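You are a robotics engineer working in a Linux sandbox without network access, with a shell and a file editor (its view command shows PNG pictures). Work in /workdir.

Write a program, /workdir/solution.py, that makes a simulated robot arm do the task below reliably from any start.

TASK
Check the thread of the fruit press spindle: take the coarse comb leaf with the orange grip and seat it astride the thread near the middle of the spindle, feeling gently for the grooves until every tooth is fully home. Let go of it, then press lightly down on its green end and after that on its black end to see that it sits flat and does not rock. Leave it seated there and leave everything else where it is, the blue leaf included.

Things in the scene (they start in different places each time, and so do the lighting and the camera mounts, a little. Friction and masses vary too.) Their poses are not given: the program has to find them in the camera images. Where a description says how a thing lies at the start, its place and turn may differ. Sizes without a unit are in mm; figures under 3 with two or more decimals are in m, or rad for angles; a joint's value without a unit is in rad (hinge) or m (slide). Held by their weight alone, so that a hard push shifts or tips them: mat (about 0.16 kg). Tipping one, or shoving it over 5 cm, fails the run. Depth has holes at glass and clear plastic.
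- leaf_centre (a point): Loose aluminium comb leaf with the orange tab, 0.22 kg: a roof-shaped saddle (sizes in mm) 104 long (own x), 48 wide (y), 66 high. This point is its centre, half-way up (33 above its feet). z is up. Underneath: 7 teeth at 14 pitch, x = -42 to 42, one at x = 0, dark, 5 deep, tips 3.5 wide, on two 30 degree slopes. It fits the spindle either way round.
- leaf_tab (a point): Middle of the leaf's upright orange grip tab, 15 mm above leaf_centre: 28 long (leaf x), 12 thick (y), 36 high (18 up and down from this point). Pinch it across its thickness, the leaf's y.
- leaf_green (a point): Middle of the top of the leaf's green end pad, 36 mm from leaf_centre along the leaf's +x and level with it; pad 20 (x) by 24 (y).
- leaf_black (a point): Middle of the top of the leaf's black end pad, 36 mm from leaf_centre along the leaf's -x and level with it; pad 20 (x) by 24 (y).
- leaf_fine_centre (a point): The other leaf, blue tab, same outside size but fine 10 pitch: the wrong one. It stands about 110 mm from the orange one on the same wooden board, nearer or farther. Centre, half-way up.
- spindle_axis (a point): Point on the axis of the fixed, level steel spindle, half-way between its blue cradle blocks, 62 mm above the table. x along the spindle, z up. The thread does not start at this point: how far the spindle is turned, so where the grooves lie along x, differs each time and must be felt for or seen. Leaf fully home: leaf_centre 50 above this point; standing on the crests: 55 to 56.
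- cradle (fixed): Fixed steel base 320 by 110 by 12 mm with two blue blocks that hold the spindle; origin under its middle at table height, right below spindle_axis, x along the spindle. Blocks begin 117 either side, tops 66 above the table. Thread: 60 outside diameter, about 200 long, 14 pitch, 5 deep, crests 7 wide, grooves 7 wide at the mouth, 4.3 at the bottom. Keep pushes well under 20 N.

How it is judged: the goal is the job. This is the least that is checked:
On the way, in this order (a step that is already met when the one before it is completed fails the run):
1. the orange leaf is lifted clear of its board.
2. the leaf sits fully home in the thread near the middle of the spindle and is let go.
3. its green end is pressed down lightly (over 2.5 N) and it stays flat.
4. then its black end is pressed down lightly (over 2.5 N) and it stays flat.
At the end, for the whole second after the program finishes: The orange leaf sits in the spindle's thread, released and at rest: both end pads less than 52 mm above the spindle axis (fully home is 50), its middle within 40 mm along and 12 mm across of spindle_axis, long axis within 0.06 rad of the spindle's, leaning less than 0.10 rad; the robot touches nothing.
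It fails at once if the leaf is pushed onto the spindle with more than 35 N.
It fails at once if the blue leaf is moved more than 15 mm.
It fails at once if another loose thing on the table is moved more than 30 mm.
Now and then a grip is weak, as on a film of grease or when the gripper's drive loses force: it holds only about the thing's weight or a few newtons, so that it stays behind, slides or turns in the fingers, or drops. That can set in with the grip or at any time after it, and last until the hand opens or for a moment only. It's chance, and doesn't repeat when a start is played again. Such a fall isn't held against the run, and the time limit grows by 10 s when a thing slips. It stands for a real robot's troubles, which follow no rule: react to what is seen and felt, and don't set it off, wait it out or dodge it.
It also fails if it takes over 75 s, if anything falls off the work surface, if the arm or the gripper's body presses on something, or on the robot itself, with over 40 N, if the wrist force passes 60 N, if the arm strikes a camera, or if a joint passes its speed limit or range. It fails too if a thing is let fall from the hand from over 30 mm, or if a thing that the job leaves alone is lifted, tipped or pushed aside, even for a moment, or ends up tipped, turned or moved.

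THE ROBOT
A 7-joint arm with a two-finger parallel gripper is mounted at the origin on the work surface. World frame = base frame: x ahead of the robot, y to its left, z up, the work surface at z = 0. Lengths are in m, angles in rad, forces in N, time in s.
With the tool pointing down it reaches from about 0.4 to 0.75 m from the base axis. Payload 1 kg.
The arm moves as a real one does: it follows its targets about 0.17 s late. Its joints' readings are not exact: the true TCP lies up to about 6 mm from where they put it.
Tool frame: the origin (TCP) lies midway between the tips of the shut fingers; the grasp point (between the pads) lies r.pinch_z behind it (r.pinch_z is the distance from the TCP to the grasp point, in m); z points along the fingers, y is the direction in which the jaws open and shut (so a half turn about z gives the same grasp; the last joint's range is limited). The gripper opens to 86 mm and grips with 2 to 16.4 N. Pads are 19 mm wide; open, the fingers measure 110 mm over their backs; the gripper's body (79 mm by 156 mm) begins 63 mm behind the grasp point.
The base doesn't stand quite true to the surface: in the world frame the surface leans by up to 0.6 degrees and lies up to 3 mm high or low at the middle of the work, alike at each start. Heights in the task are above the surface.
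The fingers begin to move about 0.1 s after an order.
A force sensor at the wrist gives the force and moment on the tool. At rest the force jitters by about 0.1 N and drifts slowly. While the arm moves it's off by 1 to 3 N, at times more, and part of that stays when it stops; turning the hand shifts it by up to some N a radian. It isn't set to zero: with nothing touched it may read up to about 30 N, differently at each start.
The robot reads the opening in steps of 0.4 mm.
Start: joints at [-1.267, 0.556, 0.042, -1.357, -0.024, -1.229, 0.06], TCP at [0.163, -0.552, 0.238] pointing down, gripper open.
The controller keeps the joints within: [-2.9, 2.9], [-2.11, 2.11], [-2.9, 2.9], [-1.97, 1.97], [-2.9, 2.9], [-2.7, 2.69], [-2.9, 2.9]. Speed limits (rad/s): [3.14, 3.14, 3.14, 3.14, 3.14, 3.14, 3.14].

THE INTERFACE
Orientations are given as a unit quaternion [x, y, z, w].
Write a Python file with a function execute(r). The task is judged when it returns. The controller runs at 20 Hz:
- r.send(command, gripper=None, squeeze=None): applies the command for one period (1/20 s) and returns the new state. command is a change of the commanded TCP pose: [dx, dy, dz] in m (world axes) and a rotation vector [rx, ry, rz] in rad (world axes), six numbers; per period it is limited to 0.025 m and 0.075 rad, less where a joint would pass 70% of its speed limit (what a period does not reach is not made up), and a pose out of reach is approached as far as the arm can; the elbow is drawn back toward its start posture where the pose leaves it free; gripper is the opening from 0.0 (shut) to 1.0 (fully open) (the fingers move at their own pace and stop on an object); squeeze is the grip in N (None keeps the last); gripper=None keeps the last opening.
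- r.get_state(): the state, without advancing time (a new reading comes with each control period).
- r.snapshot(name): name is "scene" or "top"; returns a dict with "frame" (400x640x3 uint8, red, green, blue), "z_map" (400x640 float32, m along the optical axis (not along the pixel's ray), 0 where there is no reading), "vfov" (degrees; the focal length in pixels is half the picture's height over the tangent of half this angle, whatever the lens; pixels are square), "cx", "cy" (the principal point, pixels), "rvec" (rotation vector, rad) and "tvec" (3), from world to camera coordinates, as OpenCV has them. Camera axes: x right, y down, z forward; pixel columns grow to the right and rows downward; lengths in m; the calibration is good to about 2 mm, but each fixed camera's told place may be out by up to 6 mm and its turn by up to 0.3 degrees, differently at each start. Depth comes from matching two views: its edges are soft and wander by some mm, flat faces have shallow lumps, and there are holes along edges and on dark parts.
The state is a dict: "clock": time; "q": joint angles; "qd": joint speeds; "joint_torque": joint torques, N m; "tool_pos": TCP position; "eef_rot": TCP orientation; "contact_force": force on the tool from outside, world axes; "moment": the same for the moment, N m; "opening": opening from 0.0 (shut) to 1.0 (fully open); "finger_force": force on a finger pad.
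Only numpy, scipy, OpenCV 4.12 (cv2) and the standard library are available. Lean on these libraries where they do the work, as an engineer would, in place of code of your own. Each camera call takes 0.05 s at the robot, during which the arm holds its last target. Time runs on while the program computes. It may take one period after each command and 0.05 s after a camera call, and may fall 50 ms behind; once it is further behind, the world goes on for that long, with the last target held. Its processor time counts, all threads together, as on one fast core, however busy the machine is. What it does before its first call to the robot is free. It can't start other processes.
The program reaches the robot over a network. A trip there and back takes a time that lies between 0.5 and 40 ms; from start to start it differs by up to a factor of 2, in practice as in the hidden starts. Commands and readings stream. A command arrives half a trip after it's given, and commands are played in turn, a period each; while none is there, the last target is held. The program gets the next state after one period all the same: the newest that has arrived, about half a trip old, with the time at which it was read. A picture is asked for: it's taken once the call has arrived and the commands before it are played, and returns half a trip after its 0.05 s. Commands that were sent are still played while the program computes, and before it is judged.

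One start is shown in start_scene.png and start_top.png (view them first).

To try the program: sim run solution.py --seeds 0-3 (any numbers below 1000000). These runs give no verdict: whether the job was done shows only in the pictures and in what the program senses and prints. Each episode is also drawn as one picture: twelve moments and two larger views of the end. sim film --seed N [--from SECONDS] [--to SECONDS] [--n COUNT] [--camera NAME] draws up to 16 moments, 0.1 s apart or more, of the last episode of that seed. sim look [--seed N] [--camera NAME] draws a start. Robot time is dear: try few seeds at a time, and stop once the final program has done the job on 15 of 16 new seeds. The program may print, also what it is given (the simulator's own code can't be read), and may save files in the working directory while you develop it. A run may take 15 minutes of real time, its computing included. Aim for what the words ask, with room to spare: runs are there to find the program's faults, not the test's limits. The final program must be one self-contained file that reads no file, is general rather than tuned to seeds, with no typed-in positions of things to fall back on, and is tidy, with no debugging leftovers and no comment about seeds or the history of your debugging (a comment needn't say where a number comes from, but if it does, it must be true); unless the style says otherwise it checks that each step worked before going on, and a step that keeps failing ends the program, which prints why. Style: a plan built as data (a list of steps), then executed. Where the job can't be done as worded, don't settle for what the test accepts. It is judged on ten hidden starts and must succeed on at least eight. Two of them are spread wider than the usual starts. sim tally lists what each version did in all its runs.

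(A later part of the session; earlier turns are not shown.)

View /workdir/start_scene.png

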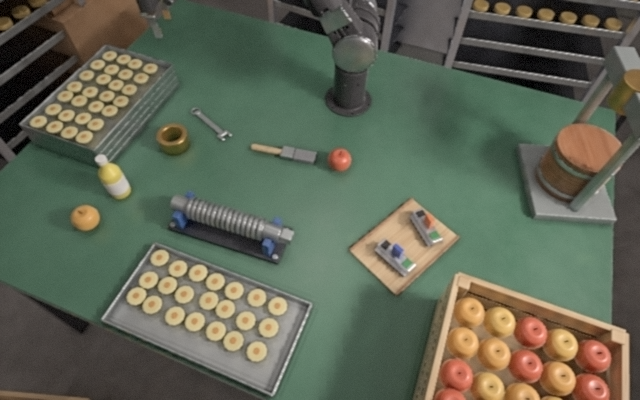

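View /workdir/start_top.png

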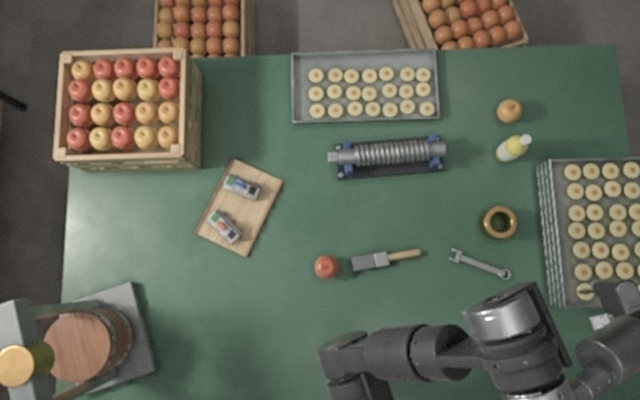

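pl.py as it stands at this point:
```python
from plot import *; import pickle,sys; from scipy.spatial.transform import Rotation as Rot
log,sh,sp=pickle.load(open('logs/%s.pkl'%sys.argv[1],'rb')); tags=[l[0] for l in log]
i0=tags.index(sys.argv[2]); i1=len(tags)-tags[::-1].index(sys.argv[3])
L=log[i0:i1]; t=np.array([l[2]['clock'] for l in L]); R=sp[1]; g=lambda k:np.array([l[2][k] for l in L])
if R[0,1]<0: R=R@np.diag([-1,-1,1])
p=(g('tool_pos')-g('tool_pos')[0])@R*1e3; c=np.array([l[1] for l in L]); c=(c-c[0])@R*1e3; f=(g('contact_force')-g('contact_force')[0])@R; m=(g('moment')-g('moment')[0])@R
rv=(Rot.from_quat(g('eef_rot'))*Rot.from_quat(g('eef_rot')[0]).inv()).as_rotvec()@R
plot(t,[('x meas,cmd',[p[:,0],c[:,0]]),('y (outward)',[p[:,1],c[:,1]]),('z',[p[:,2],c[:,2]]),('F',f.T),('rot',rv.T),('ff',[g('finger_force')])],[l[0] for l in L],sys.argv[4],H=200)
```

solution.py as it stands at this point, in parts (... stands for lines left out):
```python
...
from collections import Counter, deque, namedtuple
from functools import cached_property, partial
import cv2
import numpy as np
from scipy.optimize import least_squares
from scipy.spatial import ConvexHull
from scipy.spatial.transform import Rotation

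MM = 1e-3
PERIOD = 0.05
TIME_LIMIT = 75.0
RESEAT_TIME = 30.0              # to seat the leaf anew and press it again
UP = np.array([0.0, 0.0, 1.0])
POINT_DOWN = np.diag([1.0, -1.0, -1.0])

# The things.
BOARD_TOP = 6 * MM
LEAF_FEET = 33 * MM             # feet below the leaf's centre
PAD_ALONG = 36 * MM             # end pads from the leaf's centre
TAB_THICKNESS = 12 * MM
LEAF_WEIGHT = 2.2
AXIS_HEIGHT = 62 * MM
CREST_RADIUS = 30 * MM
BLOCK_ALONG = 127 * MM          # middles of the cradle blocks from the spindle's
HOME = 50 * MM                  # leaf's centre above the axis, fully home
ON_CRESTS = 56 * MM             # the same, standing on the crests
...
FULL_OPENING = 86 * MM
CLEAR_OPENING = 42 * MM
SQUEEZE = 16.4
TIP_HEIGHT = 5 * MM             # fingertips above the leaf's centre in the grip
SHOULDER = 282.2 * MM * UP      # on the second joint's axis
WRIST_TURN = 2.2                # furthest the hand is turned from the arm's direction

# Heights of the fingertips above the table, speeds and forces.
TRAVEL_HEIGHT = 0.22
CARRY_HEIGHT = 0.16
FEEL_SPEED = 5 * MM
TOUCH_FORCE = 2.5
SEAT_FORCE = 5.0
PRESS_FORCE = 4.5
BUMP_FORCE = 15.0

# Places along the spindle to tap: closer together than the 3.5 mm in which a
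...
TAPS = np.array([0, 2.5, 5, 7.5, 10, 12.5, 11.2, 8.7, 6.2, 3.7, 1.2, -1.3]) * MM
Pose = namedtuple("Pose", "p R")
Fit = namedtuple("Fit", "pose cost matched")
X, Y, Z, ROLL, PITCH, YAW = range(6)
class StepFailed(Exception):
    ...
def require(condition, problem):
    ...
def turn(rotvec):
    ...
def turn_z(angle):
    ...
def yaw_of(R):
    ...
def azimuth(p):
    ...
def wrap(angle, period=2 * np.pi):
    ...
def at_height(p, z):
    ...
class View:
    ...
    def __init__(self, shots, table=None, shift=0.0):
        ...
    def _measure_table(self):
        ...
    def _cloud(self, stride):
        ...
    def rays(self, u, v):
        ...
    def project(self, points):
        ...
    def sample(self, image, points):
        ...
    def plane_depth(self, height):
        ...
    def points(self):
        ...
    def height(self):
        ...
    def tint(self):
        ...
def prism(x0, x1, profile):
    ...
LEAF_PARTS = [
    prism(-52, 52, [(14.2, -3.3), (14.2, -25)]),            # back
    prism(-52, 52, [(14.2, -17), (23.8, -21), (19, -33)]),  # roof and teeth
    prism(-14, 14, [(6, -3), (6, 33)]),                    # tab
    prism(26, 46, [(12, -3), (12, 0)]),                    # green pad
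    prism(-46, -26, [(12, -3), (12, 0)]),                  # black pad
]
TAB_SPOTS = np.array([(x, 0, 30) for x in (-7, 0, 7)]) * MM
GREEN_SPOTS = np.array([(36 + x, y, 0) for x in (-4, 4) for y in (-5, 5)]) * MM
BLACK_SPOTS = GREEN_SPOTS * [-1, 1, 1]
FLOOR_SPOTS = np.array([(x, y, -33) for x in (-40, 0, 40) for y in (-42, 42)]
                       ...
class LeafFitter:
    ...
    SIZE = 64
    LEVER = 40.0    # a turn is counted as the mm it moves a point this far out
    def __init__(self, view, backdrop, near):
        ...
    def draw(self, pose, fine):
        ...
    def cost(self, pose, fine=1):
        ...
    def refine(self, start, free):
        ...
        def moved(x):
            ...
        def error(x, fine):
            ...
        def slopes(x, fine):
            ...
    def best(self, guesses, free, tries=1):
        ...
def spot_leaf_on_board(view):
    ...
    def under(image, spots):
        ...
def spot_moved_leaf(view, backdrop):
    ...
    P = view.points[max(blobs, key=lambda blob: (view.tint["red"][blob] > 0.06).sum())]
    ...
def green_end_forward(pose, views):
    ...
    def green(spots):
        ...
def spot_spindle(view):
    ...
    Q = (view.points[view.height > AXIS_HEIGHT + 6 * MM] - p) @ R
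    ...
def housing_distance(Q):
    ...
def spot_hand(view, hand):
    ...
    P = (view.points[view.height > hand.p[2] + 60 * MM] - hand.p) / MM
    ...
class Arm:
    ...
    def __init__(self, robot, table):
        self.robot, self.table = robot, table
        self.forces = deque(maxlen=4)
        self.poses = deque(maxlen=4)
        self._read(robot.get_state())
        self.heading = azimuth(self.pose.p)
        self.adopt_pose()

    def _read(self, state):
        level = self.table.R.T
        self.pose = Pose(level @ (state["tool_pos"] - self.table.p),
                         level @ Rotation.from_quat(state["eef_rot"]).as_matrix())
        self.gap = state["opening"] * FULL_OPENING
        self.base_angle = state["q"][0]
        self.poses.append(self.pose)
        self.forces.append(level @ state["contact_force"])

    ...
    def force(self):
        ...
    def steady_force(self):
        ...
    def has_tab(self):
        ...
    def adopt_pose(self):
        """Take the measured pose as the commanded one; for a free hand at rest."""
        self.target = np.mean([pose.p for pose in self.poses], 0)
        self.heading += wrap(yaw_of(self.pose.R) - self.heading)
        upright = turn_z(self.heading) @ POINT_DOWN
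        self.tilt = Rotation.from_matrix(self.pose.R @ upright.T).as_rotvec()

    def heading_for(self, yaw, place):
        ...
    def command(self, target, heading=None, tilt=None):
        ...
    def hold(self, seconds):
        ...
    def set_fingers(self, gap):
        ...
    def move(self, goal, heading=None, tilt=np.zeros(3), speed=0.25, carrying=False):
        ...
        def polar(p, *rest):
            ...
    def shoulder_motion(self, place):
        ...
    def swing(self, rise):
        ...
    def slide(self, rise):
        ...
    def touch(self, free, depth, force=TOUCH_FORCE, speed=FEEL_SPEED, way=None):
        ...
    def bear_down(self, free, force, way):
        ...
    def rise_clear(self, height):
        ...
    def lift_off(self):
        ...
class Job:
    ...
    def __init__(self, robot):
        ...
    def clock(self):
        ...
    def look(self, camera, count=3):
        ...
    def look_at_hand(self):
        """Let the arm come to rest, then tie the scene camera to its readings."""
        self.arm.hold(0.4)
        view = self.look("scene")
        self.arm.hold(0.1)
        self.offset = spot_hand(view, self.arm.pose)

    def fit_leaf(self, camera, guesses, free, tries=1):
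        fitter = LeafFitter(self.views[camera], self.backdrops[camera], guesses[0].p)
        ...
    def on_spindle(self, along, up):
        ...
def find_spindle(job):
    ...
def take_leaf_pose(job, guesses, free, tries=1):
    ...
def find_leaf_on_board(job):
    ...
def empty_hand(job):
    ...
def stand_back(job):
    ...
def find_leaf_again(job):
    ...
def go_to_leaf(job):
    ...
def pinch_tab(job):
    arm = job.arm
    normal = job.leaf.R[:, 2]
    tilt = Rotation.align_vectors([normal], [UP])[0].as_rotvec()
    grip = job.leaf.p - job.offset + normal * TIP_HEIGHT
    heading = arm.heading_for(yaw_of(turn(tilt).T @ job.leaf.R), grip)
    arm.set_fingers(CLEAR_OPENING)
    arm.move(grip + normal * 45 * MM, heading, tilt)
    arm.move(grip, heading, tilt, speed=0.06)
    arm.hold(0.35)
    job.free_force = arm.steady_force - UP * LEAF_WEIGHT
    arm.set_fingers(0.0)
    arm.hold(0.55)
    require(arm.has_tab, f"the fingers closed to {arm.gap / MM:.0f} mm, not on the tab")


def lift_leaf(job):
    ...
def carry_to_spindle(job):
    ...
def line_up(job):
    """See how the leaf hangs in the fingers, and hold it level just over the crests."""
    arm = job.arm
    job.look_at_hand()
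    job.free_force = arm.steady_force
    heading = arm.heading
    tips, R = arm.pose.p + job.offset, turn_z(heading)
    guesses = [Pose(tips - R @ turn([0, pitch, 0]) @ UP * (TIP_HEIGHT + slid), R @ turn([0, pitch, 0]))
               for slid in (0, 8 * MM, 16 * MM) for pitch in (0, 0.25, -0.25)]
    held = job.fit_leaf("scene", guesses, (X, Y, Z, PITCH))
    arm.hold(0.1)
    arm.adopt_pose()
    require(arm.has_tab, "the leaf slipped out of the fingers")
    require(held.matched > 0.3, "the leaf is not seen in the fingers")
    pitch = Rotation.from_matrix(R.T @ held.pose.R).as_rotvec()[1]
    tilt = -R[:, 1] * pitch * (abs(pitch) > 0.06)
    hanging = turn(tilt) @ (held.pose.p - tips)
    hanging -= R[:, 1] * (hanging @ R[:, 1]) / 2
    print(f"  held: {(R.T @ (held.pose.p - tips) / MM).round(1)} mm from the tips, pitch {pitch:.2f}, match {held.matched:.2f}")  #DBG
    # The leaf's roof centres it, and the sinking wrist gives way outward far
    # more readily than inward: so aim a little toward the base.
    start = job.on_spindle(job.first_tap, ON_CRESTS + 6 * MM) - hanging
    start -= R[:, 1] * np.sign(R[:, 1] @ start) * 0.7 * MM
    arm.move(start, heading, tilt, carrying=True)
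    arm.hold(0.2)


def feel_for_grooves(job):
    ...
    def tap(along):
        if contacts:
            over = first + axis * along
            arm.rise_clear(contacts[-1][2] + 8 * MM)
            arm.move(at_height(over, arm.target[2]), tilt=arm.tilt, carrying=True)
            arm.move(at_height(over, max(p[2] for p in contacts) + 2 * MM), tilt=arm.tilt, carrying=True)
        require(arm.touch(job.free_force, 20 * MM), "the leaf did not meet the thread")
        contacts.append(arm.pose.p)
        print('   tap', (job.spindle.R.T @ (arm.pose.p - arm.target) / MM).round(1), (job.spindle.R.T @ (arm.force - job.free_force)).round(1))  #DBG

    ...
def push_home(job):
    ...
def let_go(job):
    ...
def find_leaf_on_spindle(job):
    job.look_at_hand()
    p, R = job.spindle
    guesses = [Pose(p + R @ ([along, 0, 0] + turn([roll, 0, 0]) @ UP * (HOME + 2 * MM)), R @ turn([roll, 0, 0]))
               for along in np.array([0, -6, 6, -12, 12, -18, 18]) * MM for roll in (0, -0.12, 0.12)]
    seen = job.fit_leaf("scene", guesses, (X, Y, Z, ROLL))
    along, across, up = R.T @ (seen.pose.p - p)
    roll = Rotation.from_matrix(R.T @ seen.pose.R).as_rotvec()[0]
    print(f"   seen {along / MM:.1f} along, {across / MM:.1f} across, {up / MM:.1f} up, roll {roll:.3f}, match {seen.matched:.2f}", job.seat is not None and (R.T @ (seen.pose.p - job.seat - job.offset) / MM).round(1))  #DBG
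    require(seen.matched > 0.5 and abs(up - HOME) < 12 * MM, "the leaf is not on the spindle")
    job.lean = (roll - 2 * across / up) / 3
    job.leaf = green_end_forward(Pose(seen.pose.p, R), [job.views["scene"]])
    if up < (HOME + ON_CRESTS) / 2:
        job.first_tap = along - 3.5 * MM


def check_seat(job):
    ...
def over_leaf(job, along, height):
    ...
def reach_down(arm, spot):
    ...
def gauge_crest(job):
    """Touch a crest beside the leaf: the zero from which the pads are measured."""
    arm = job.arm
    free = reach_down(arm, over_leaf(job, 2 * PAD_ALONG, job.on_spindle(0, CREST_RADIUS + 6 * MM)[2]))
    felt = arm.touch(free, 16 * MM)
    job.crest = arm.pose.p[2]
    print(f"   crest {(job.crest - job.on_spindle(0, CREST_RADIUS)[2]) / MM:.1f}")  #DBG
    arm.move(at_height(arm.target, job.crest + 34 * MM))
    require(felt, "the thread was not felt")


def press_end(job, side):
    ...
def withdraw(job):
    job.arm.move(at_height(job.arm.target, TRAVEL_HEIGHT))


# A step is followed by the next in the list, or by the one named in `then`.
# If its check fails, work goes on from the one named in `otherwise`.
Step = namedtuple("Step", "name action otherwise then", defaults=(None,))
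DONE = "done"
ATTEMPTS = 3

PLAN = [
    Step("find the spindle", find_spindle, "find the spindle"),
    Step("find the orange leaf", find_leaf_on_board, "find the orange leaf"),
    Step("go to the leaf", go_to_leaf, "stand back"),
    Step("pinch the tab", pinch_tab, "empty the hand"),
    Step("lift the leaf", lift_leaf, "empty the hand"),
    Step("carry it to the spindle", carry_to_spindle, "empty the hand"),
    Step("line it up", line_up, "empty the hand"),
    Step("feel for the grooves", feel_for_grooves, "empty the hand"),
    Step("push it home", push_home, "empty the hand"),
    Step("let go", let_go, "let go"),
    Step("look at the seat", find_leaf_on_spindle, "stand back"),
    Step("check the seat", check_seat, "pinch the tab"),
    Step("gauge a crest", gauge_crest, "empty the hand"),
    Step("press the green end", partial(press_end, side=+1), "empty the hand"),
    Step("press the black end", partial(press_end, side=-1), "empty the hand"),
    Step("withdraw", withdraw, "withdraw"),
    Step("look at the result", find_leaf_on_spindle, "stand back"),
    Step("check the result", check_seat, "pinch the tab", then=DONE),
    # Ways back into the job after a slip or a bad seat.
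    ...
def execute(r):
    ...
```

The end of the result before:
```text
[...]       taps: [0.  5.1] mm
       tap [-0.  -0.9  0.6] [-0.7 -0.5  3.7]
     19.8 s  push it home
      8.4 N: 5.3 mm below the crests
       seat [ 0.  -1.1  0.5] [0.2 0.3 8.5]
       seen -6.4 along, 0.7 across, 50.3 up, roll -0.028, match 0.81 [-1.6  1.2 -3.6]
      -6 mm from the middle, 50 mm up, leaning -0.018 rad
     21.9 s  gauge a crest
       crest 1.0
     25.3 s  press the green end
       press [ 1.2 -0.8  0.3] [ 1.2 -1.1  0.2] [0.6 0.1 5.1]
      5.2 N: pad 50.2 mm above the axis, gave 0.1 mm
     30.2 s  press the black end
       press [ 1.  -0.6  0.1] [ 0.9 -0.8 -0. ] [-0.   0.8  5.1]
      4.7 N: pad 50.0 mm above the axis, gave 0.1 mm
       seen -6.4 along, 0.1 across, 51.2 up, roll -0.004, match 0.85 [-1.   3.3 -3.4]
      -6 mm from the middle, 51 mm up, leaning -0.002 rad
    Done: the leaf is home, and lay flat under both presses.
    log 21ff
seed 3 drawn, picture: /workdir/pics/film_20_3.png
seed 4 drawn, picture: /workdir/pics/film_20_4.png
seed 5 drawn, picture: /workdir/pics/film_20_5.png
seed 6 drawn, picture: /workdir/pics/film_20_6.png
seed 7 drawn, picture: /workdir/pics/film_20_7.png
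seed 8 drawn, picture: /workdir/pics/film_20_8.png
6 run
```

```bash
cd /workdir; python3 - <<'E'
s=open('solution.py').read()
def rep(a,b):
    global s
    assert s.count(a)==1,(s.count(a),a); s=s.replace(a,b)
rep("""            arm.move(at_height(over, max(p[2] for p in contacts) + 2 * MM), tilt=arm.tilt, carrying=True)
""","""            crests = max(first[2] - HOVER, *(p[2] for p in contacts))
            arm.move(at_height(over, crests + 2.5 * MM), tilt=arm.tilt, carrying=True)
""")
rep("ON_CRESTS + 6 * MM) - hanging","ON_CRESTS + HOVER) - hanging")
rep("FEEL_SPEED = ","HOVER = 6 * MM                  # over a surface that has only been seen\nFEEL_SPEED = ")
rep("CREST_RADIUS + 6 * MM)[2]","CREST_RADIUS + HOVER)[2]")
rep("# Heights of the fingertips above the table, speeds and forces.","# Heights of the fingertips, speeds and forces.")
rep('''        """Take the measured pose as the commanded one; for a free hand at rest."""
        self.target = np.mean([pose.p for pose in self.poses], 0)
''','''        """Take the measured pose as the commanded one; the hand must be free."""
        self.target = self.pose.p
''')
rep("        self.poses = deque(maxlen=4)\n","")
rep("        self.poses.append(self.pose)\n","")
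rep("""    arm.move(grip, heading, tilt, speed=0.06)
    arm.hold(0.35)
""","""    arm.move(grip + UP * 3.5 * MM, heading, tilt, speed=0.06)
    # The joints follow best in a slow, steady motion: adopt the pose after one.
    arm.touch(arm.steady_force, 3.5 * MM, force=4.0)
    arm.hold(0.25)
    arm.adopt_pose()
""")
rep("""    arm.hold(0.1)
    arm.adopt_pose()
    require(arm.has_tab, "the leaf slipped out of the fingers")
""","""    arm.hold(0.1)
    if np.linalg.norm(arm.pose.p - arm.target) > 4 * MM:
        arm.adopt_pose()
    require(arm.has_tab, "the leaf slipped out of the fingers")
""")
open('solution.py','w').write(s)
E
cat > h_drop.txt <<'E'
def _drop(job):
    del HOOKS['carry it to the spindle']; w=job.robot; n=[0]; orig=w.send; when=14+int(abs(job.leaf.p[0])*1e5)%16
    def send(c,gripper=None,squeeze=None):
        n[0]+=1
        if n[0]==when: gripper=.2
        if n[0]==when+6: gripper=0.
        return orig(c,gripper,squeeze)
    w.send=send
HOOKS['carry it to the spindle']=_drop
E
cat > h_weak.txt <<'E'
def _weak(job):
    del HOOKS['carry it to the spindle']; job.robot.send(np.zeros(6),None,2.0)
HOOKS['carry it to the spindle']=_weak
E
cat > h_loose.txt <<'E'
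def _loose(job):
    del HOOKS['feel for the grooves']; w=job.robot; n=[0]; orig=w.send; when=10+int(abs(job.leaf.p[0])*1e5)%50
    def send(c,gripper=None,squeeze=None):
        n[0]+=1
        if n[0]==when: gripper=12.4/86; print('   loose at',when)
        return orig(c,gripper,squeeze)
    w.send=send
HOOKS['feel for the grooves']=_loose
E
F='s  (find the [so]|go to|lift|carry|let go|check|withdraw|look at)'
cat solution.py wrap.txt h_drop.txt > dev.py; sim run dev.py --seeds 9-11 | grep -v -E "$F"
cat solution.py wrap.txt h_weak.txt > dev.py; sim run dev.py --seeds 12 | grep -v -E "$F"
cat solution.py wrap.txt h_loose.txt > dev.py; sim run dev.py --seeds 13-14 | grep -v -E "$F"
```

```text
seed 9: ran (54.92 s, 0.68 s of it while the program computed)
  peaks (forces smoothed over 0.04 s; joint_speed as a share of its limit): {'wrist_N': 7.48, 'joint_speed': 0.23}
  printed:
      5.6 s  pinch the tab
      failed: the leaf slipped out of the fingers
     11.0 s  empty the hand
     11.9 s  look on the spindle
       seen 14.4 along, 15.5 across, 24.8 up, roll -0.811, match 0.01 False
      failed: the leaf is not on the spindle
     12.7 s  stand back
     15.1 s  find the leaf again
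     19.1 s  pinch the tab
     23.9 s  line it up
      held: [ 0.6 -0.7 -3.4] mm from the tips, pitch -0.00, match 0.64
     25.4 s  feel for the grooves
       tap [-0.2 -1.4  1.6] [ 0.7 -0.8  3.2]
       tap [-0.2 -1.5  1.7] [ 0.2 -0.3  3.5]
       tap [-0.5 -1.2  1.6] [ 0.2 -0.6  2.6]
       tap [-0.3 -1.3  1.8] [ 0.5 -0.4  3.7]
       tap [ 0.3 -1.5  1.6] [ 0.3 -0.3  3.3]
      taps: [ 0.  -0.   0.1 -0.1 -5.5] mm
     35.4 s  push it home
      7.7 N: 5.8 mm below the crests
       seat [ 0.3 -1.7  1.5] [ 1.3 -0.   7.9]
       seen 3.9 along, -0.3 across, 50.0 up, roll -0.028, match 0.78 [-1.1  1.1 -3.7]
      4 mm from the middle, 50 mm up, leaning -0.006 rad
     37.4 s  gauge a crest
       crest 0.8
     41.0 s  press the green end
       press [ 0.1 -0.4  0.5] [ 0.1 -0.5  0.3] [ 1.  -0.2  4.8]
      4.8 N: pad 50.3 mm above the axis, gave 0.1 mm
     46.4 s  press the black end
       press [ 0.  -0.4  0.6] [-0.  -0.6  0.5] [1.  0.5 6.2]
      5.3 N: pad 50.5 mm above the axis, gave 0.2 mm
       seen 4.5 along, -0.4 across, 49.9 up, roll -0.009, match 0.79 [ 0.6  0.9 -3.6]
      5 mm from the middle, 50 mm up, leaning 0.003 rad
    Done: the leaf is home, and lay flat under both presses.
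    log a5cb
seed 10: ran (54.45 s, 0.87 s of it while the program computed)
  peaks (forces smoothed over 0.04 s; joint_speed as a share of its limit): {'wrist_N': 6.09, 'joint_speed': 0.2}
  printed:
      6.4 s  pinch the tab
      failed: the leaf slipped out of the fingers
     11.2 s  empty the hand
     12.1 s  look on the spindle
       seen 18.3 along, -2.3 across, 27.9 up, roll 0.307, match 0.00 False
      failed: the leaf is not on the spindle
     12.8 s  stand back
     15.3 s  find the leaf again
     19.5 s  pinch the tab
     25.7 s  line it up
      held: [ 1.6 -0.8 -3.7] mm from the tips, pitch -0.01, match 0.61
     27.3 s  feel for the grooves
       tap [0.8 1.4 2.2] [-0.2  0.5  2.8]
       tap [-0.3  1.5  2.2] [-0.2  0.2  3. ]
       tap [0.1 1.4 2. ] [0.5 0.5 2.8]
      taps: [ 0.  -0.  -5.5] mm
     34.0 s  push it home
      6.8 N: 5.6 mm below the crests
       seat [0.  1.4 1.9] [ 0.3 -0.1  7.2]
       seen -1.5 along, 0.8 across, 49.7 up, roll -0.018, match 0.80 [-2.8  0.5 -4.3]
      -2 mm from the middle, 50 mm up, leaning -0.016 rad
     36.1 s  gauge a crest
       crest 0.6
     39.9 s  press the green end
       press [-0.2  0.7  0.5] [-0.2  0.9  0.4] [-0.3  0.   5.2]
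      5.1 N: pad 50.4 mm above the axis, gave 0.1 mm
     45.6 s  press the black end
       press [-0.3  0.7  0.7] [-0.3  0.8  0.6] [-0.4 -0.8  5.1]
      5.1 N: pad 50.6 mm above the axis, gave 0.1 mm
       seen -1.8 along, 1.4 across, 49.9 up, roll -0.039, match 0.84 [-3.  -1.9 -2.8]
      -2 mm from the middle, 50 mm up, leaning -0.031 rad
    Done: the leaf is home, and lay flat under both presses.
    log 20cc
seed 11: ran (53.19 s, 0.96 s of it while the program computed)
  peaks (forces smoothed over 0.04 s; joint_speed as a share of its limit): {'wrist_N': 6.41, 'joint_speed': 0.25}
  printed:
      6.7 s  pinch the tab
      failed: the leaf slipped out of the fingers
     11.8 s  empty the hand
     12.7 s  look on the spindle
       seen -25.0 along, 0.0 across, 27.8 up, roll -0.248, match 0.00 False
      failed: the leaf is not on the spindle
     13.5 s  stand back
     15.9 s  find the leaf again
     20.2 s  pinch the tab
     26.7 s  line it up
      held: [ 1.4 -2.2 -5.2] mm from the tips, pitch 0.02, match 0.59
     28.2 s  feel for the grooves
       tap [ 0.5 -0.3  1.7] [0.3 1.2 3.1]
       tap [-0.2 -1.   1.7] [-3.4 -0.4  2.7]
      taps: [ 0. -4.] mm
     32.7 s  push it home
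      5.0 N: 4.5 mm below the crests
       seat [-0.2 -1.3  1.2] [-3.9 -0.8  5.5]
       seen -3.3 along, -0.3 across, 48.9 up, roll -0.017, match 0.76 [-0.3  1.4 -6.3]
      -3 mm from the middle, 49 mm up, leaning -0.002 rad
     34.8 s  gauge a crest
       crest 1.1
     38.4 s  press the green end
       press [ 1.  -0.7  0.3] [ 0.9 -1.2  0.1] [0.3 0.  4.6]
      4.4 N: pad 50.1 mm above the axis, gave 0.2 mm
     44.1 s  press the black end
       press [ 0.3 -0.4  0.1] [ 0.2 -0.8 -0. ] [0.9 0.3 4.9]
      4.7 N: pad 50.0 mm above the axis, gave 0.2 mm
       seen -3.6 along, -1.1 across, 49.1 up, roll 0.001, match 0.83 [-1.4  2.3 -6.4]
      -4 mm from the middle, 49 mm up, leaning 0.015 rad
    Done: the leaf is home, and lay flat under both presses.
    log 63a1
seed 9 drawn, picture: /workdir/pics/film_23_9.png
seed 10 drawn, picture: /workdir/pics/film_23_10.png
seed 11 drawn, picture: /workdir/pics/film_23_11.png
3 run
seed 12: ran (41.99 s, 0.27 s of it while the program computed)
  peaks (forces smoothed over 0.04 s; joint_speed as a share of its limit): {'wrist_N': 7.0, 'joint_speed': 0.21}
  printed:
      6.5 s  pinch the tab
     13.0 s  line it up
      held: [-1.1  2.5 -4.6] mm from the tips, pitch 0.01, match 0.56
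     14.4 s  feel for the grooves
       tap [-0.6  1.3  1.8] [0.1 0.6 3. ]
       tap [-0.6  1.8  2.1] [0.2 0.3 2.7]
       tap [-0.7  1.7  2. ] [0.3 0.8 2.5]
       tap [-1.   1.3  1.8] [-0.7  0.3  2.7]
      taps: [ 0.   1.1  1.9 -2.5] mm
     21.8 s  push it home
      5.4 N: 5.1 mm below the crests
       seat [-1.2  1.6  1.1] [-1.7  1.   5.9]
       seen -1.0 along, 0.7 across, 49.7 up, roll -0.017, match 0.80 [-0.  -0.5 -8.6]
      -1 mm from the middle, 50 mm up, leaning -0.015 rad
     23.9 s  gauge a crest
       crest 0.5
     27.6 s  press the green end
       press [-0.7  0.5  0.4] [-0.8  0.9  0.3] [-0.  -0.6  4.4]
      4.5 N: pad 50.3 mm above the axis, gave 0.1 mm
     33.2 s  press the black end
       press [-1.   0.4  0.4] [-0.9  0.7  0.2] [-1.  -0.5  4.6]
      4.7 N: pad 50.2 mm above the axis, gave 0.1 mm
       seen -1.0 along, 1.2 across, 49.8 up, roll -0.028, match 0.83 [-0.5 -1.  -8.8]
      -1 mm from the middle, 50 mm up, leaning -0.025 rad
    Done: the leaf is home, and lay flat under both presses.
    log f047
seed 12 drawn, picture: /workdir/pics/film_24_12.png
1 run
seed 13: ran (53.68 s, 0.31 s of it while the program computed)
  peaks (forces smoothed over 0.04 s; joint_speed as a share of its limit): {'wrist_N': 5.94, 'joint_speed': 0.26}
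  printed:
      6.1 s  pinch the tab
     12.3 s  line it up
      held: [-1.8  2.4 -5.2] mm from the tips, pitch 0.01, match 0.56
     13.8 s  feel for the grooves
       loose at 36
       tap [ 0.7 -1.1  1.7] [ 0.9 -0.1  2.8]
       tap [ 1.  -3.2  4.8] [0.2 0.6 2.9]
      taps: [0.  8.8] mm
      failed: the leaf slid in the fingers
     17.2 s  empty the hand
     18.4 s  look on the spindle
       seen -1.5 along, 0.9 across, 49.4 up, roll -0.030, match 0.80 False
     19.1 s  pinch the tab
     22.4 s  line it up
      held: [-1.6  2.6 -5. ] mm from the tips, pitch 0.03, match 0.56
     23.9 s  feel for the grooves
       tap [ 1.1 -0.9  1.3] [1.3 0.4 2.7]
       tap [-0.5 -1.3  1.6] [-2.1 -0.9  2.6]
       tap [ 1.3 -1.6  1.7] [-0.4 -0.8  2.8]
      taps: [ 0.  -0.2  5.2] mm
       tap [-0.1 -1.1  1.5] [-0.8 -0.6  2.6]
     33.9 s  push it home
      5.7 N: 5.7 mm below the crests
       seat [-0.1 -1.4  1.1] [-0.6 -1.1  6.4]
       seen -1.7 along, 1.2 across, 50.1 up, roll -0.014, match 0.79 [ 0.4  2.6 -4.9]
      -2 mm from the middle, 50 mm up, leaning -0.020 rad
     36.0 s  gauge a crest
       crest 0.4
     39.7 s  press the green end
       press [ 0.5 -0.3  0.4] [ 0.5 -0.7  0.3] [0.4 0.2 4.8]
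      4.6 N: pad 50.3 mm above the axis, gave 0.2 mm
     45.1 s  press the black end
       press [ 0.7 -0.3  0.6] [ 0.6 -0.8  0.4] [ 0.  -0.4  5.1]
      4.8 N: pad 50.4 mm above the axis, gave 0.2 mm
       seen -1.6 along, 1.1 across, 49.3 up, roll -0.029, match 0.81 [-0.4  2.3 -5.9]
      -2 mm from the middle, 49 mm up, leaning -0.024 rad
    Done: the leaf is home, and lay flat under both presses.
    log 5909
seed 14: ran (53.47 s, 0.37 s of it while the program computed)
  peaks (forces smoothed over 0.04 s; joint_speed as a share of its limit): {'wrist_N': 6.62, 'joint_speed': 0.21}
  printed:
      6.4 s  pinch the tab
     13.7 s  line it up
      held: [ 1.1 -2.2 -4.2] mm from the tips, pitch -0.02, match 0.64
     15.2 s  feel for the grooves
       loose at 16
       tap [ 0.1 -0.9  1.3] [-0.1 -0.8  2.6]
       tap [-2.  -3.5  8.9] [-0.1 -0.2  2.9]
      taps: [ 0.  11.1] mm
      failed: the leaf slid in the fingers
     17.4 s  empty the hand
     18.6 s  look on the spindle
       seen -3.8 along, -0.1 across, 57.0 up, roll 0.017, match 0.79 False
     19.3 s  pinch the tab
     22.4 s  line it up
      held: [ 0.8 -1.6 -6.1] mm from the tips, pitch -0.02, match 0.65
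     23.9 s  feel for the grooves
       tap [-0.6 -0.9  1.5] [ 0.  -0.7  2.7]
       tap [-1.  -0.8  1.7] [-0.2 -0.2  2.6]
       tap [-0.9 -0.9  1.6] [-0.2 -0.7  2.5]
       tap [-1.  -0.7  1.6] [-0.4 -0.8  2.5]
       tap [-0.8 -1.1  1.7] [ 0.2 -1.   3.2]
      taps: [ 0.   0.2  0.   0.  -5.7] mm
     33.6 s  push it home
      7.4 N: 6.3 mm below the crests
       seat [-0.7 -1.5  1.2] [ 1.6 -1.6  7.7]
       seen 4.1 along, 0.2 across, 50.0 up, roll -0.007, match 0.75 [-0.9  1.7 -7.4]
      4 mm from the middle, 50 mm up, leaning -0.005 rad
     35.7 s  gauge a crest
       crest 1.0
     39.3 s  press the green end
       press [-0.6  0.2  0.4] [-0.7  0.1  0.3] [ 0.5 -0.1  4.9]
      4.9 N: pad 50.3 mm above the axis, gave 0.2 mm
     44.8 s  press the black end
       press [-0.5  0.4  0.2] [-0.5  0.4  0.1] [ 0.5 -0.6  5.1]
      4.9 N: pad 50.1 mm above the axis, gave 0.1 mm
       seen 4.9 along, -0.0 across, 50.2 up, roll -0.002, match 0.80 [-0.3  1.5 -7.8]
      5 mm from the middle, 50 mm up, leaning -0.000 rad
    Done: the leaf is home, and lay flat under both presses.
    log 8dd8
seed 13 drawn, picture: /workdir/pics/film_26_13.png
seed 14 drawn, picture: /workdir/pics/film_26_14.png
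2 run
```

View /workdir/pics/film_23_10.png

```bash
cd /workdir; python3 pl.py 20cc pinch_tab push_home a.png; python3 - <<'E'
import pickle,numpy as np
np.set_printoptions(precision=2,suppress=True,linewidth=200)
for k in('20cc','a5cb','63a1','f047','5909'):
    log,sh,sp=pickle.load(open('/workdir/logs/%s.pkl'%k,'rb')); tags=[l[0] for l in log]
    i=len(tags)-tags[::-1].index('pinch_tab')-1; j=len(tags)-tags[::-1].index('gauge_crest')-1
    d=lambda i:(log[i][2]['tool_pos']-log[i][1]-log[0][2]['tool_pos'])*1e3
    print(k,'steady',d(j-16),'at adopt',d(i-12),'during creep',d(i-18),d(i-22),'start',log[0][2]['tool_pos']*1e3)
E
```

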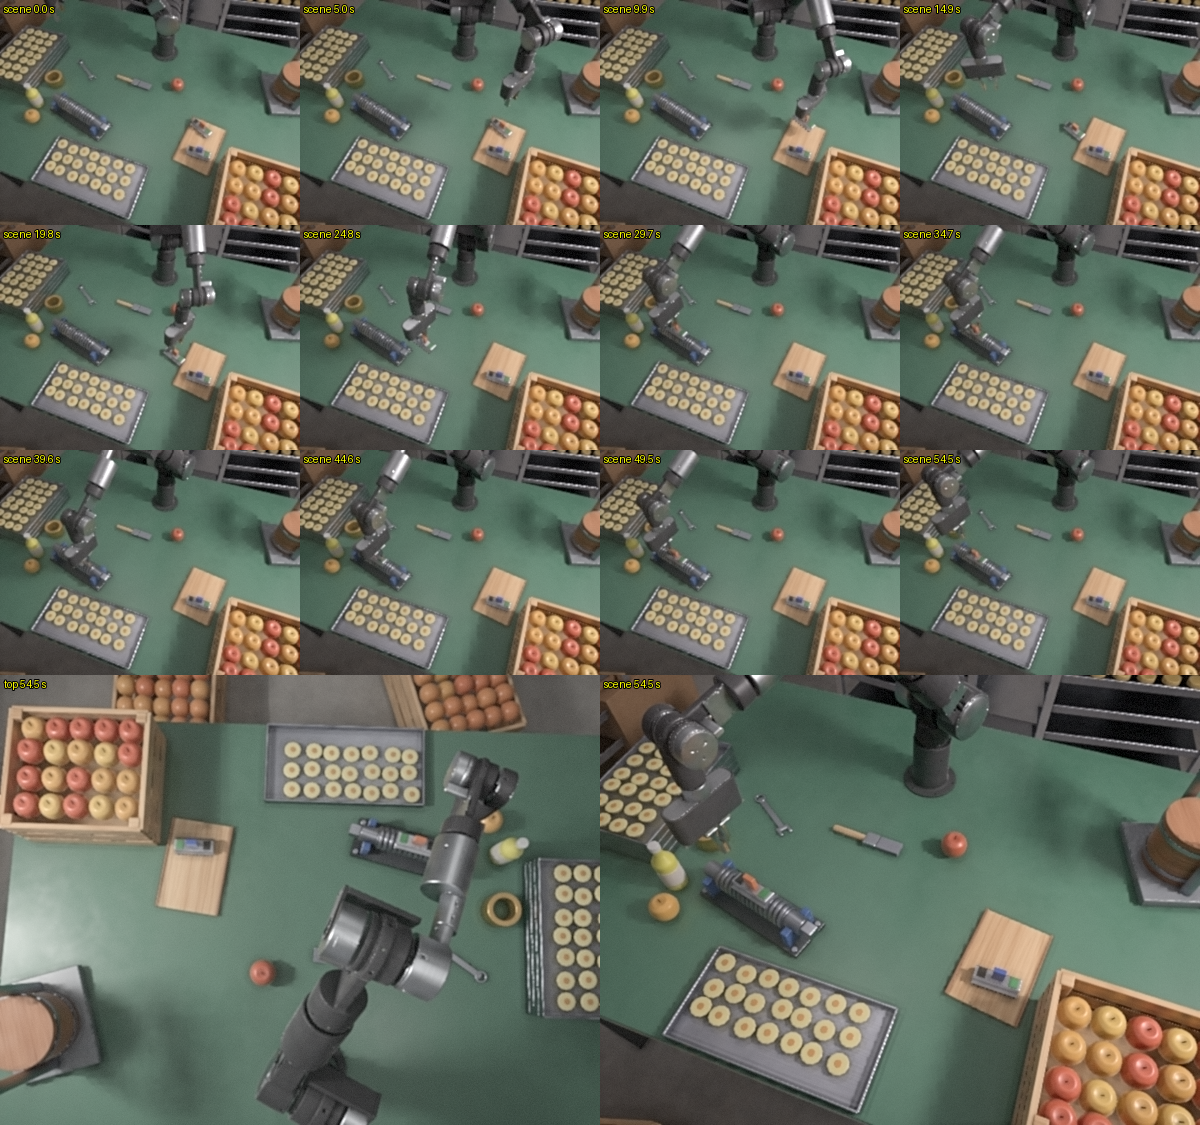

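```text
20cc steady [ 0.12 -4.3   9.85] at adopt [-0.48 -4.49  8.72] during creep [-0.03 -4.29  9.87] [ 0.23 -4.17 10.15] start [ 162.56 -547.27  229.58]
a5cb steady [ 0.13 -4.21  9.79] at adopt [ 0.07 -4.35  8.93] during creep [ 0.14 -4.68 10.05] [ 0.22 -4.97 10.4 ] start [ 162.56 -547.29  229.6 ]
63a1 steady [ 0.12 -4.04  9.47] at adopt [-0.59 -4.49  8.34] during creep [-0.1  -4.17  9.46] [ 0.19 -4.    9.72] start [ 162.58 -547.46  229.92]
f047 steady [ 0.1  -4.44  9.87] at adopt [-0.38 -4.69  8.68] during creep [-1.16 -5.34  8.96] [-0.3  -4.58  9.78] start [ 162.56 -547.25  229.53]
5909 steady [ 0.12 -4.12  9.84] at adopt [ 0.04 -4.7   9.01] during creep [ 0.19 -4.48  9.97] [ 0.31 -4.33 10.14] start [ 162.55 -547.26  229.55]
```

```bash
cd /workdir; sed -i 's/along - 3.5 \* MM/along - 5 * MM/; s/RESEAT_TIME = 30.0/RESEAT_TIME = 35.0/' solution.py
cat > h_late.txt <<'E'
def _drop(job):
    del HOOKS['carry it to the spindle']; w=job.robot; orig=w.send; D=[.02,.07,.13][int(abs(job.leaf.p[0])*1e5)%3]; n=[0]; print('   drop at',D)
    def send(c,gripper=None,squeeze=None):
        if n[0] or np.linalg.norm((job.arm.pose.p-job.spindle.p)[:2])<D+.01: n[0]+=1
        if n[0]==1: gripper=.2
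        if n[0]==6: gripper=0.
        return orig(c,gripper,squeeze)
    w.send=send
HOOKS['carry it to the spindle']=_drop
E
cat > h_turn.txt <<'E'
def _turn(job):
    del HOOKS['pinch the tab']; job.leaf=Pose(job.leaf.p+UP*.010,job.leaf.R@turn([0,.25,0]))
HOOKS['pinch the tab']=_turn
def _near(job):
    a=job.arm; a.move(at_height(a.target,.2)); az=azimuth(job.spindle.p)+.5
    for r_,z in((.44,.2),(.44,.1),(.42,.1),(.40,.1),(.38,.1)):
        a.move(np.array([r_*np.cos(az),r_*np.sin(az),z]),az+1.57*np.sign(a.heading-az),speed=.1); a.hold(.6)
        print('   near',r_,z,((a.pose.p-a.target)/MM).round(1),Rotation.from_matrix(a.pose.R@(turn_z(a.heading)@POINT_DOWN).T).as_rotvec().round(3),job.robot.get_state()['q'].round(2))
HOOKS['withdraw']=_near
E
F='s  (find the [so]|go to|lift|carry|let go|check|withdraw|look at|press|gauge)|  tap |  press |crest '
cat solution.py wrap.txt h_late.txt > dev.py; sim run dev.py --seeds 15-18 | grep -v -E "$F"
cat solution.py wrap.txt h_turn.txt > dev.py; sim run dev.py --seeds 19 | grep -v -E "$F"
```

```text
seed 15: ran (46.24 s, 0.58 s of it while the program computed)
  peaks (forces smoothed over 0.04 s; joint_speed as a share of its limit): {'wrist_N': 7.32, 'joint_speed': 0.3}
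  printed:
      6.1 s  pinch the tab
       drop at 0.02
     11.6 s  line it up
      failed: the leaf slipped out of the fingers
     12.5 s  empty the hand
     13.4 s  look on the spindle
       seen -2.3 along, 0.9 across, 48.4 up, roll -0.009, match 0.79 False
     14.2 s  pinch the tab
     17.4 s  line it up
      held: [ 1.3 -1.6 -4. ] mm from the tips, pitch -0.00, match 0.57
     19.0 s  feel for the grooves
      taps: [ 0.   0.1 -5.6] mm
     26.0 s  push it home
      7.8 N: 5.7 mm below the crests
       seat [0.7 1.4 1.6] [ 1.2 -0.2  7.9]
       seen -2.0 along, -0.2 across, 48.2 up, roll 0.026, match 0.76 [ 1.1 -1.6 -5.1]
      -2 mm from the middle, 48 mm up, leaning 0.011 rad
      4.8 N: pad 50.2 mm above the axis, gave 0.2 mm
      4.9 N: pad 50.0 mm above the axis, gave 0.1 mm
       seen -3.4 along, 0.4 across, 48.4 up, roll 0.009, match 0.83 [-0.2 -1.4 -5.7]
      -3 mm from the middle, 48 mm up, leaning -0.003 rad
    Done: the leaf is home, and lay flat under both presses.
    log 7e53
seed 16: ran (20.71 s, 2.12 s of it while the program computed)
  peaks (forces smoothed over 0.04 s; joint_speed as a share of its limit): {'wrist_N': 2.46, 'joint_speed': 0.25}
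  printed:
      6.3 s  pinch the tab
       drop at 0.07
      failed: the leaf slipped out of the fingers
     12.4 s  empty the hand
     13.4 s  look on the spindle
       seen -35.5 along, 5.7 across, 26.1 up, roll -0.449, match 0.02 False
      failed: the leaf is not on the spindle
     14.2 s  stand back
     16.5 s  find the leaf again
      failed: the leaf has fallen over; its tab cannot be reached
     17.3 s  find the leaf again
      failed: the leaf has fallen over; its tab cannot be reached
     18.5 s  find the leaf again
    Stopped: 'find the leaf again' keeps failing: the leaf has fallen over; its tab cannot be reached.
    log 017e
seed 17: ran (19.77 s, 1.62 s of it while the program computed)
  peaks (forces smoothed over 0.04 s; joint_speed as a share of its limit): {'wrist_N': 2.64, 'joint_speed': 0.22}
  printed:
      6.0 s  pinch the tab
       drop at 0.07
      failed: the leaf slipped out of the fingers
     11.6 s  empty the hand
     12.5 s  look on the spindle
       seen -33.5 along, 3.3 across, 28.4 up, roll -0.394, match 0.01 False
      failed: the leaf is not on the spindle
     13.3 s  stand back
     15.7 s  find the leaf again
      failed: the leaf has fallen over; its tab cannot be reached
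     16.6 s  find the leaf again
      failed: the leaf has fallen over; its tab cannot be reached
     17.4 s  find the leaf again
    Stopped: 'find the leaf again' keeps failing: the leaf has fallen over; its tab cannot be reached.
    log c00b
seed 18: ran (19.72 s, 1.72 s of it while the program computed)
  peaks (forces smoothed over 0.04 s; joint_speed as a share of its limit): {'wrist_N': 2.28, 'joint_speed': 0.28}
  printed:
      6.2 s  pinch the tab
       drop at 0.07
      failed: the leaf slipped out of the fingers
     11.7 s  empty the hand
     12.6 s  look on the spindle
       seen -22.2 along, 8.9 across, 42.9 up, roll 0.003, match 0.01 False
      failed: the leaf is not on the spindle
     13.3 s  stand back
     15.8 s  find the leaf again
      failed: the leaf has fallen over; its tab cannot be reached
     16.7 s  find the leaf again
      failed: the leaf has fallen over; its tab cannot be reached
     17.5 s  find the leaf again
    Stopped: 'find the leaf again' keeps failing: the leaf has fallen over; its tab cannot be reached.
    log 1c4f
seed 15 drawn, picture: /workdir/pics/film_30_15.png
seed 16 drawn, picture: /workdir/pics/film_30_16.png
seed 17 drawn, picture: /workdir/pics/film_30_17.png
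seed 18 drawn, picture: /workdir/pics/film_30_18.png
4 run
seed 19: ran (52.52 s, 0.5 s of it while the program computed)
  peaks (forces smoothed over 0.04 s; joint_speed as a share of its limit): {'wrist_N': 6.3, 'joint_speed': 0.29}
  printed:
      5.9 s  pinch the tab
     11.3 s  line it up
      held: [  5.4  -2.5 -13.1] mm from the tips, pitch -0.27, match 0.65
     12.8 s  feel for the grooves
      taps: [ 0.  -0.  -0.1 -0.3 -5.6] mm
     23.0 s  push it home
      6.5 N: 6.1 mm below the crests
       seat [-1.3  1.6  1.4] [-0.8 -0.7  6.6]
       seen -0.9 along, -0.5 across, 49.0 up, roll 0.017, match 0.77 [ -0.8  -2.2 -13.7]
      -1 mm from the middle, 49 mm up, leaning 0.012 rad
      4.9 N: pad 50.1 mm above the axis, gave 0.1 mm
      5.2 N: pad 50.1 mm above the axis, gave 0.1 mm
       near 0.44 0.2 [-0.6 -0.5  1. ] [ 0.001 -0.002  0.001] [ 0.4   0.33  0.03 -1.84 -0.01 -0.98  1.63]
       near 0.44 0.1 [1.  0.2 0.5] [ 0.001 -0.002  0.   ] [ 0.47  0.51 -0.06 -1.93  0.05 -0.71  1.58]
       near 0.42 0.1 [1.2 0.2 0.2] [ 0.001 -0.001  0.   ] [ 0.56  0.51 -0.17 -1.95  0.13 -0.69  1.5 ]
       near 0.4 0.1 [1.7 0.4 0.6] [ 0.002 -0.003 -0.   ] [ 0.68  0.54 -0.34 -1.96  0.27 -0.69  1.37]
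       near 0.38 0.1 [1.1 0.2 0.4] [ 0.001 -0.002 -0.   ] [ 0.82  0.59 -0.54 -1.96  0.45 -0.71  1.2 ]
       seen -0.0 along, 0.6 across, 48.3 up, roll 0.015, match 0.82 [ -3.7  -0.4 -15.6]
      -0 mm from the middle, 48 mm up, leaning -0.004 rad
    Done: the leaf is home, and lay flat under both presses.
    log 1e46
seed 19 drawn, picture: /workdir/pics/film_31_19.png
1 run
```

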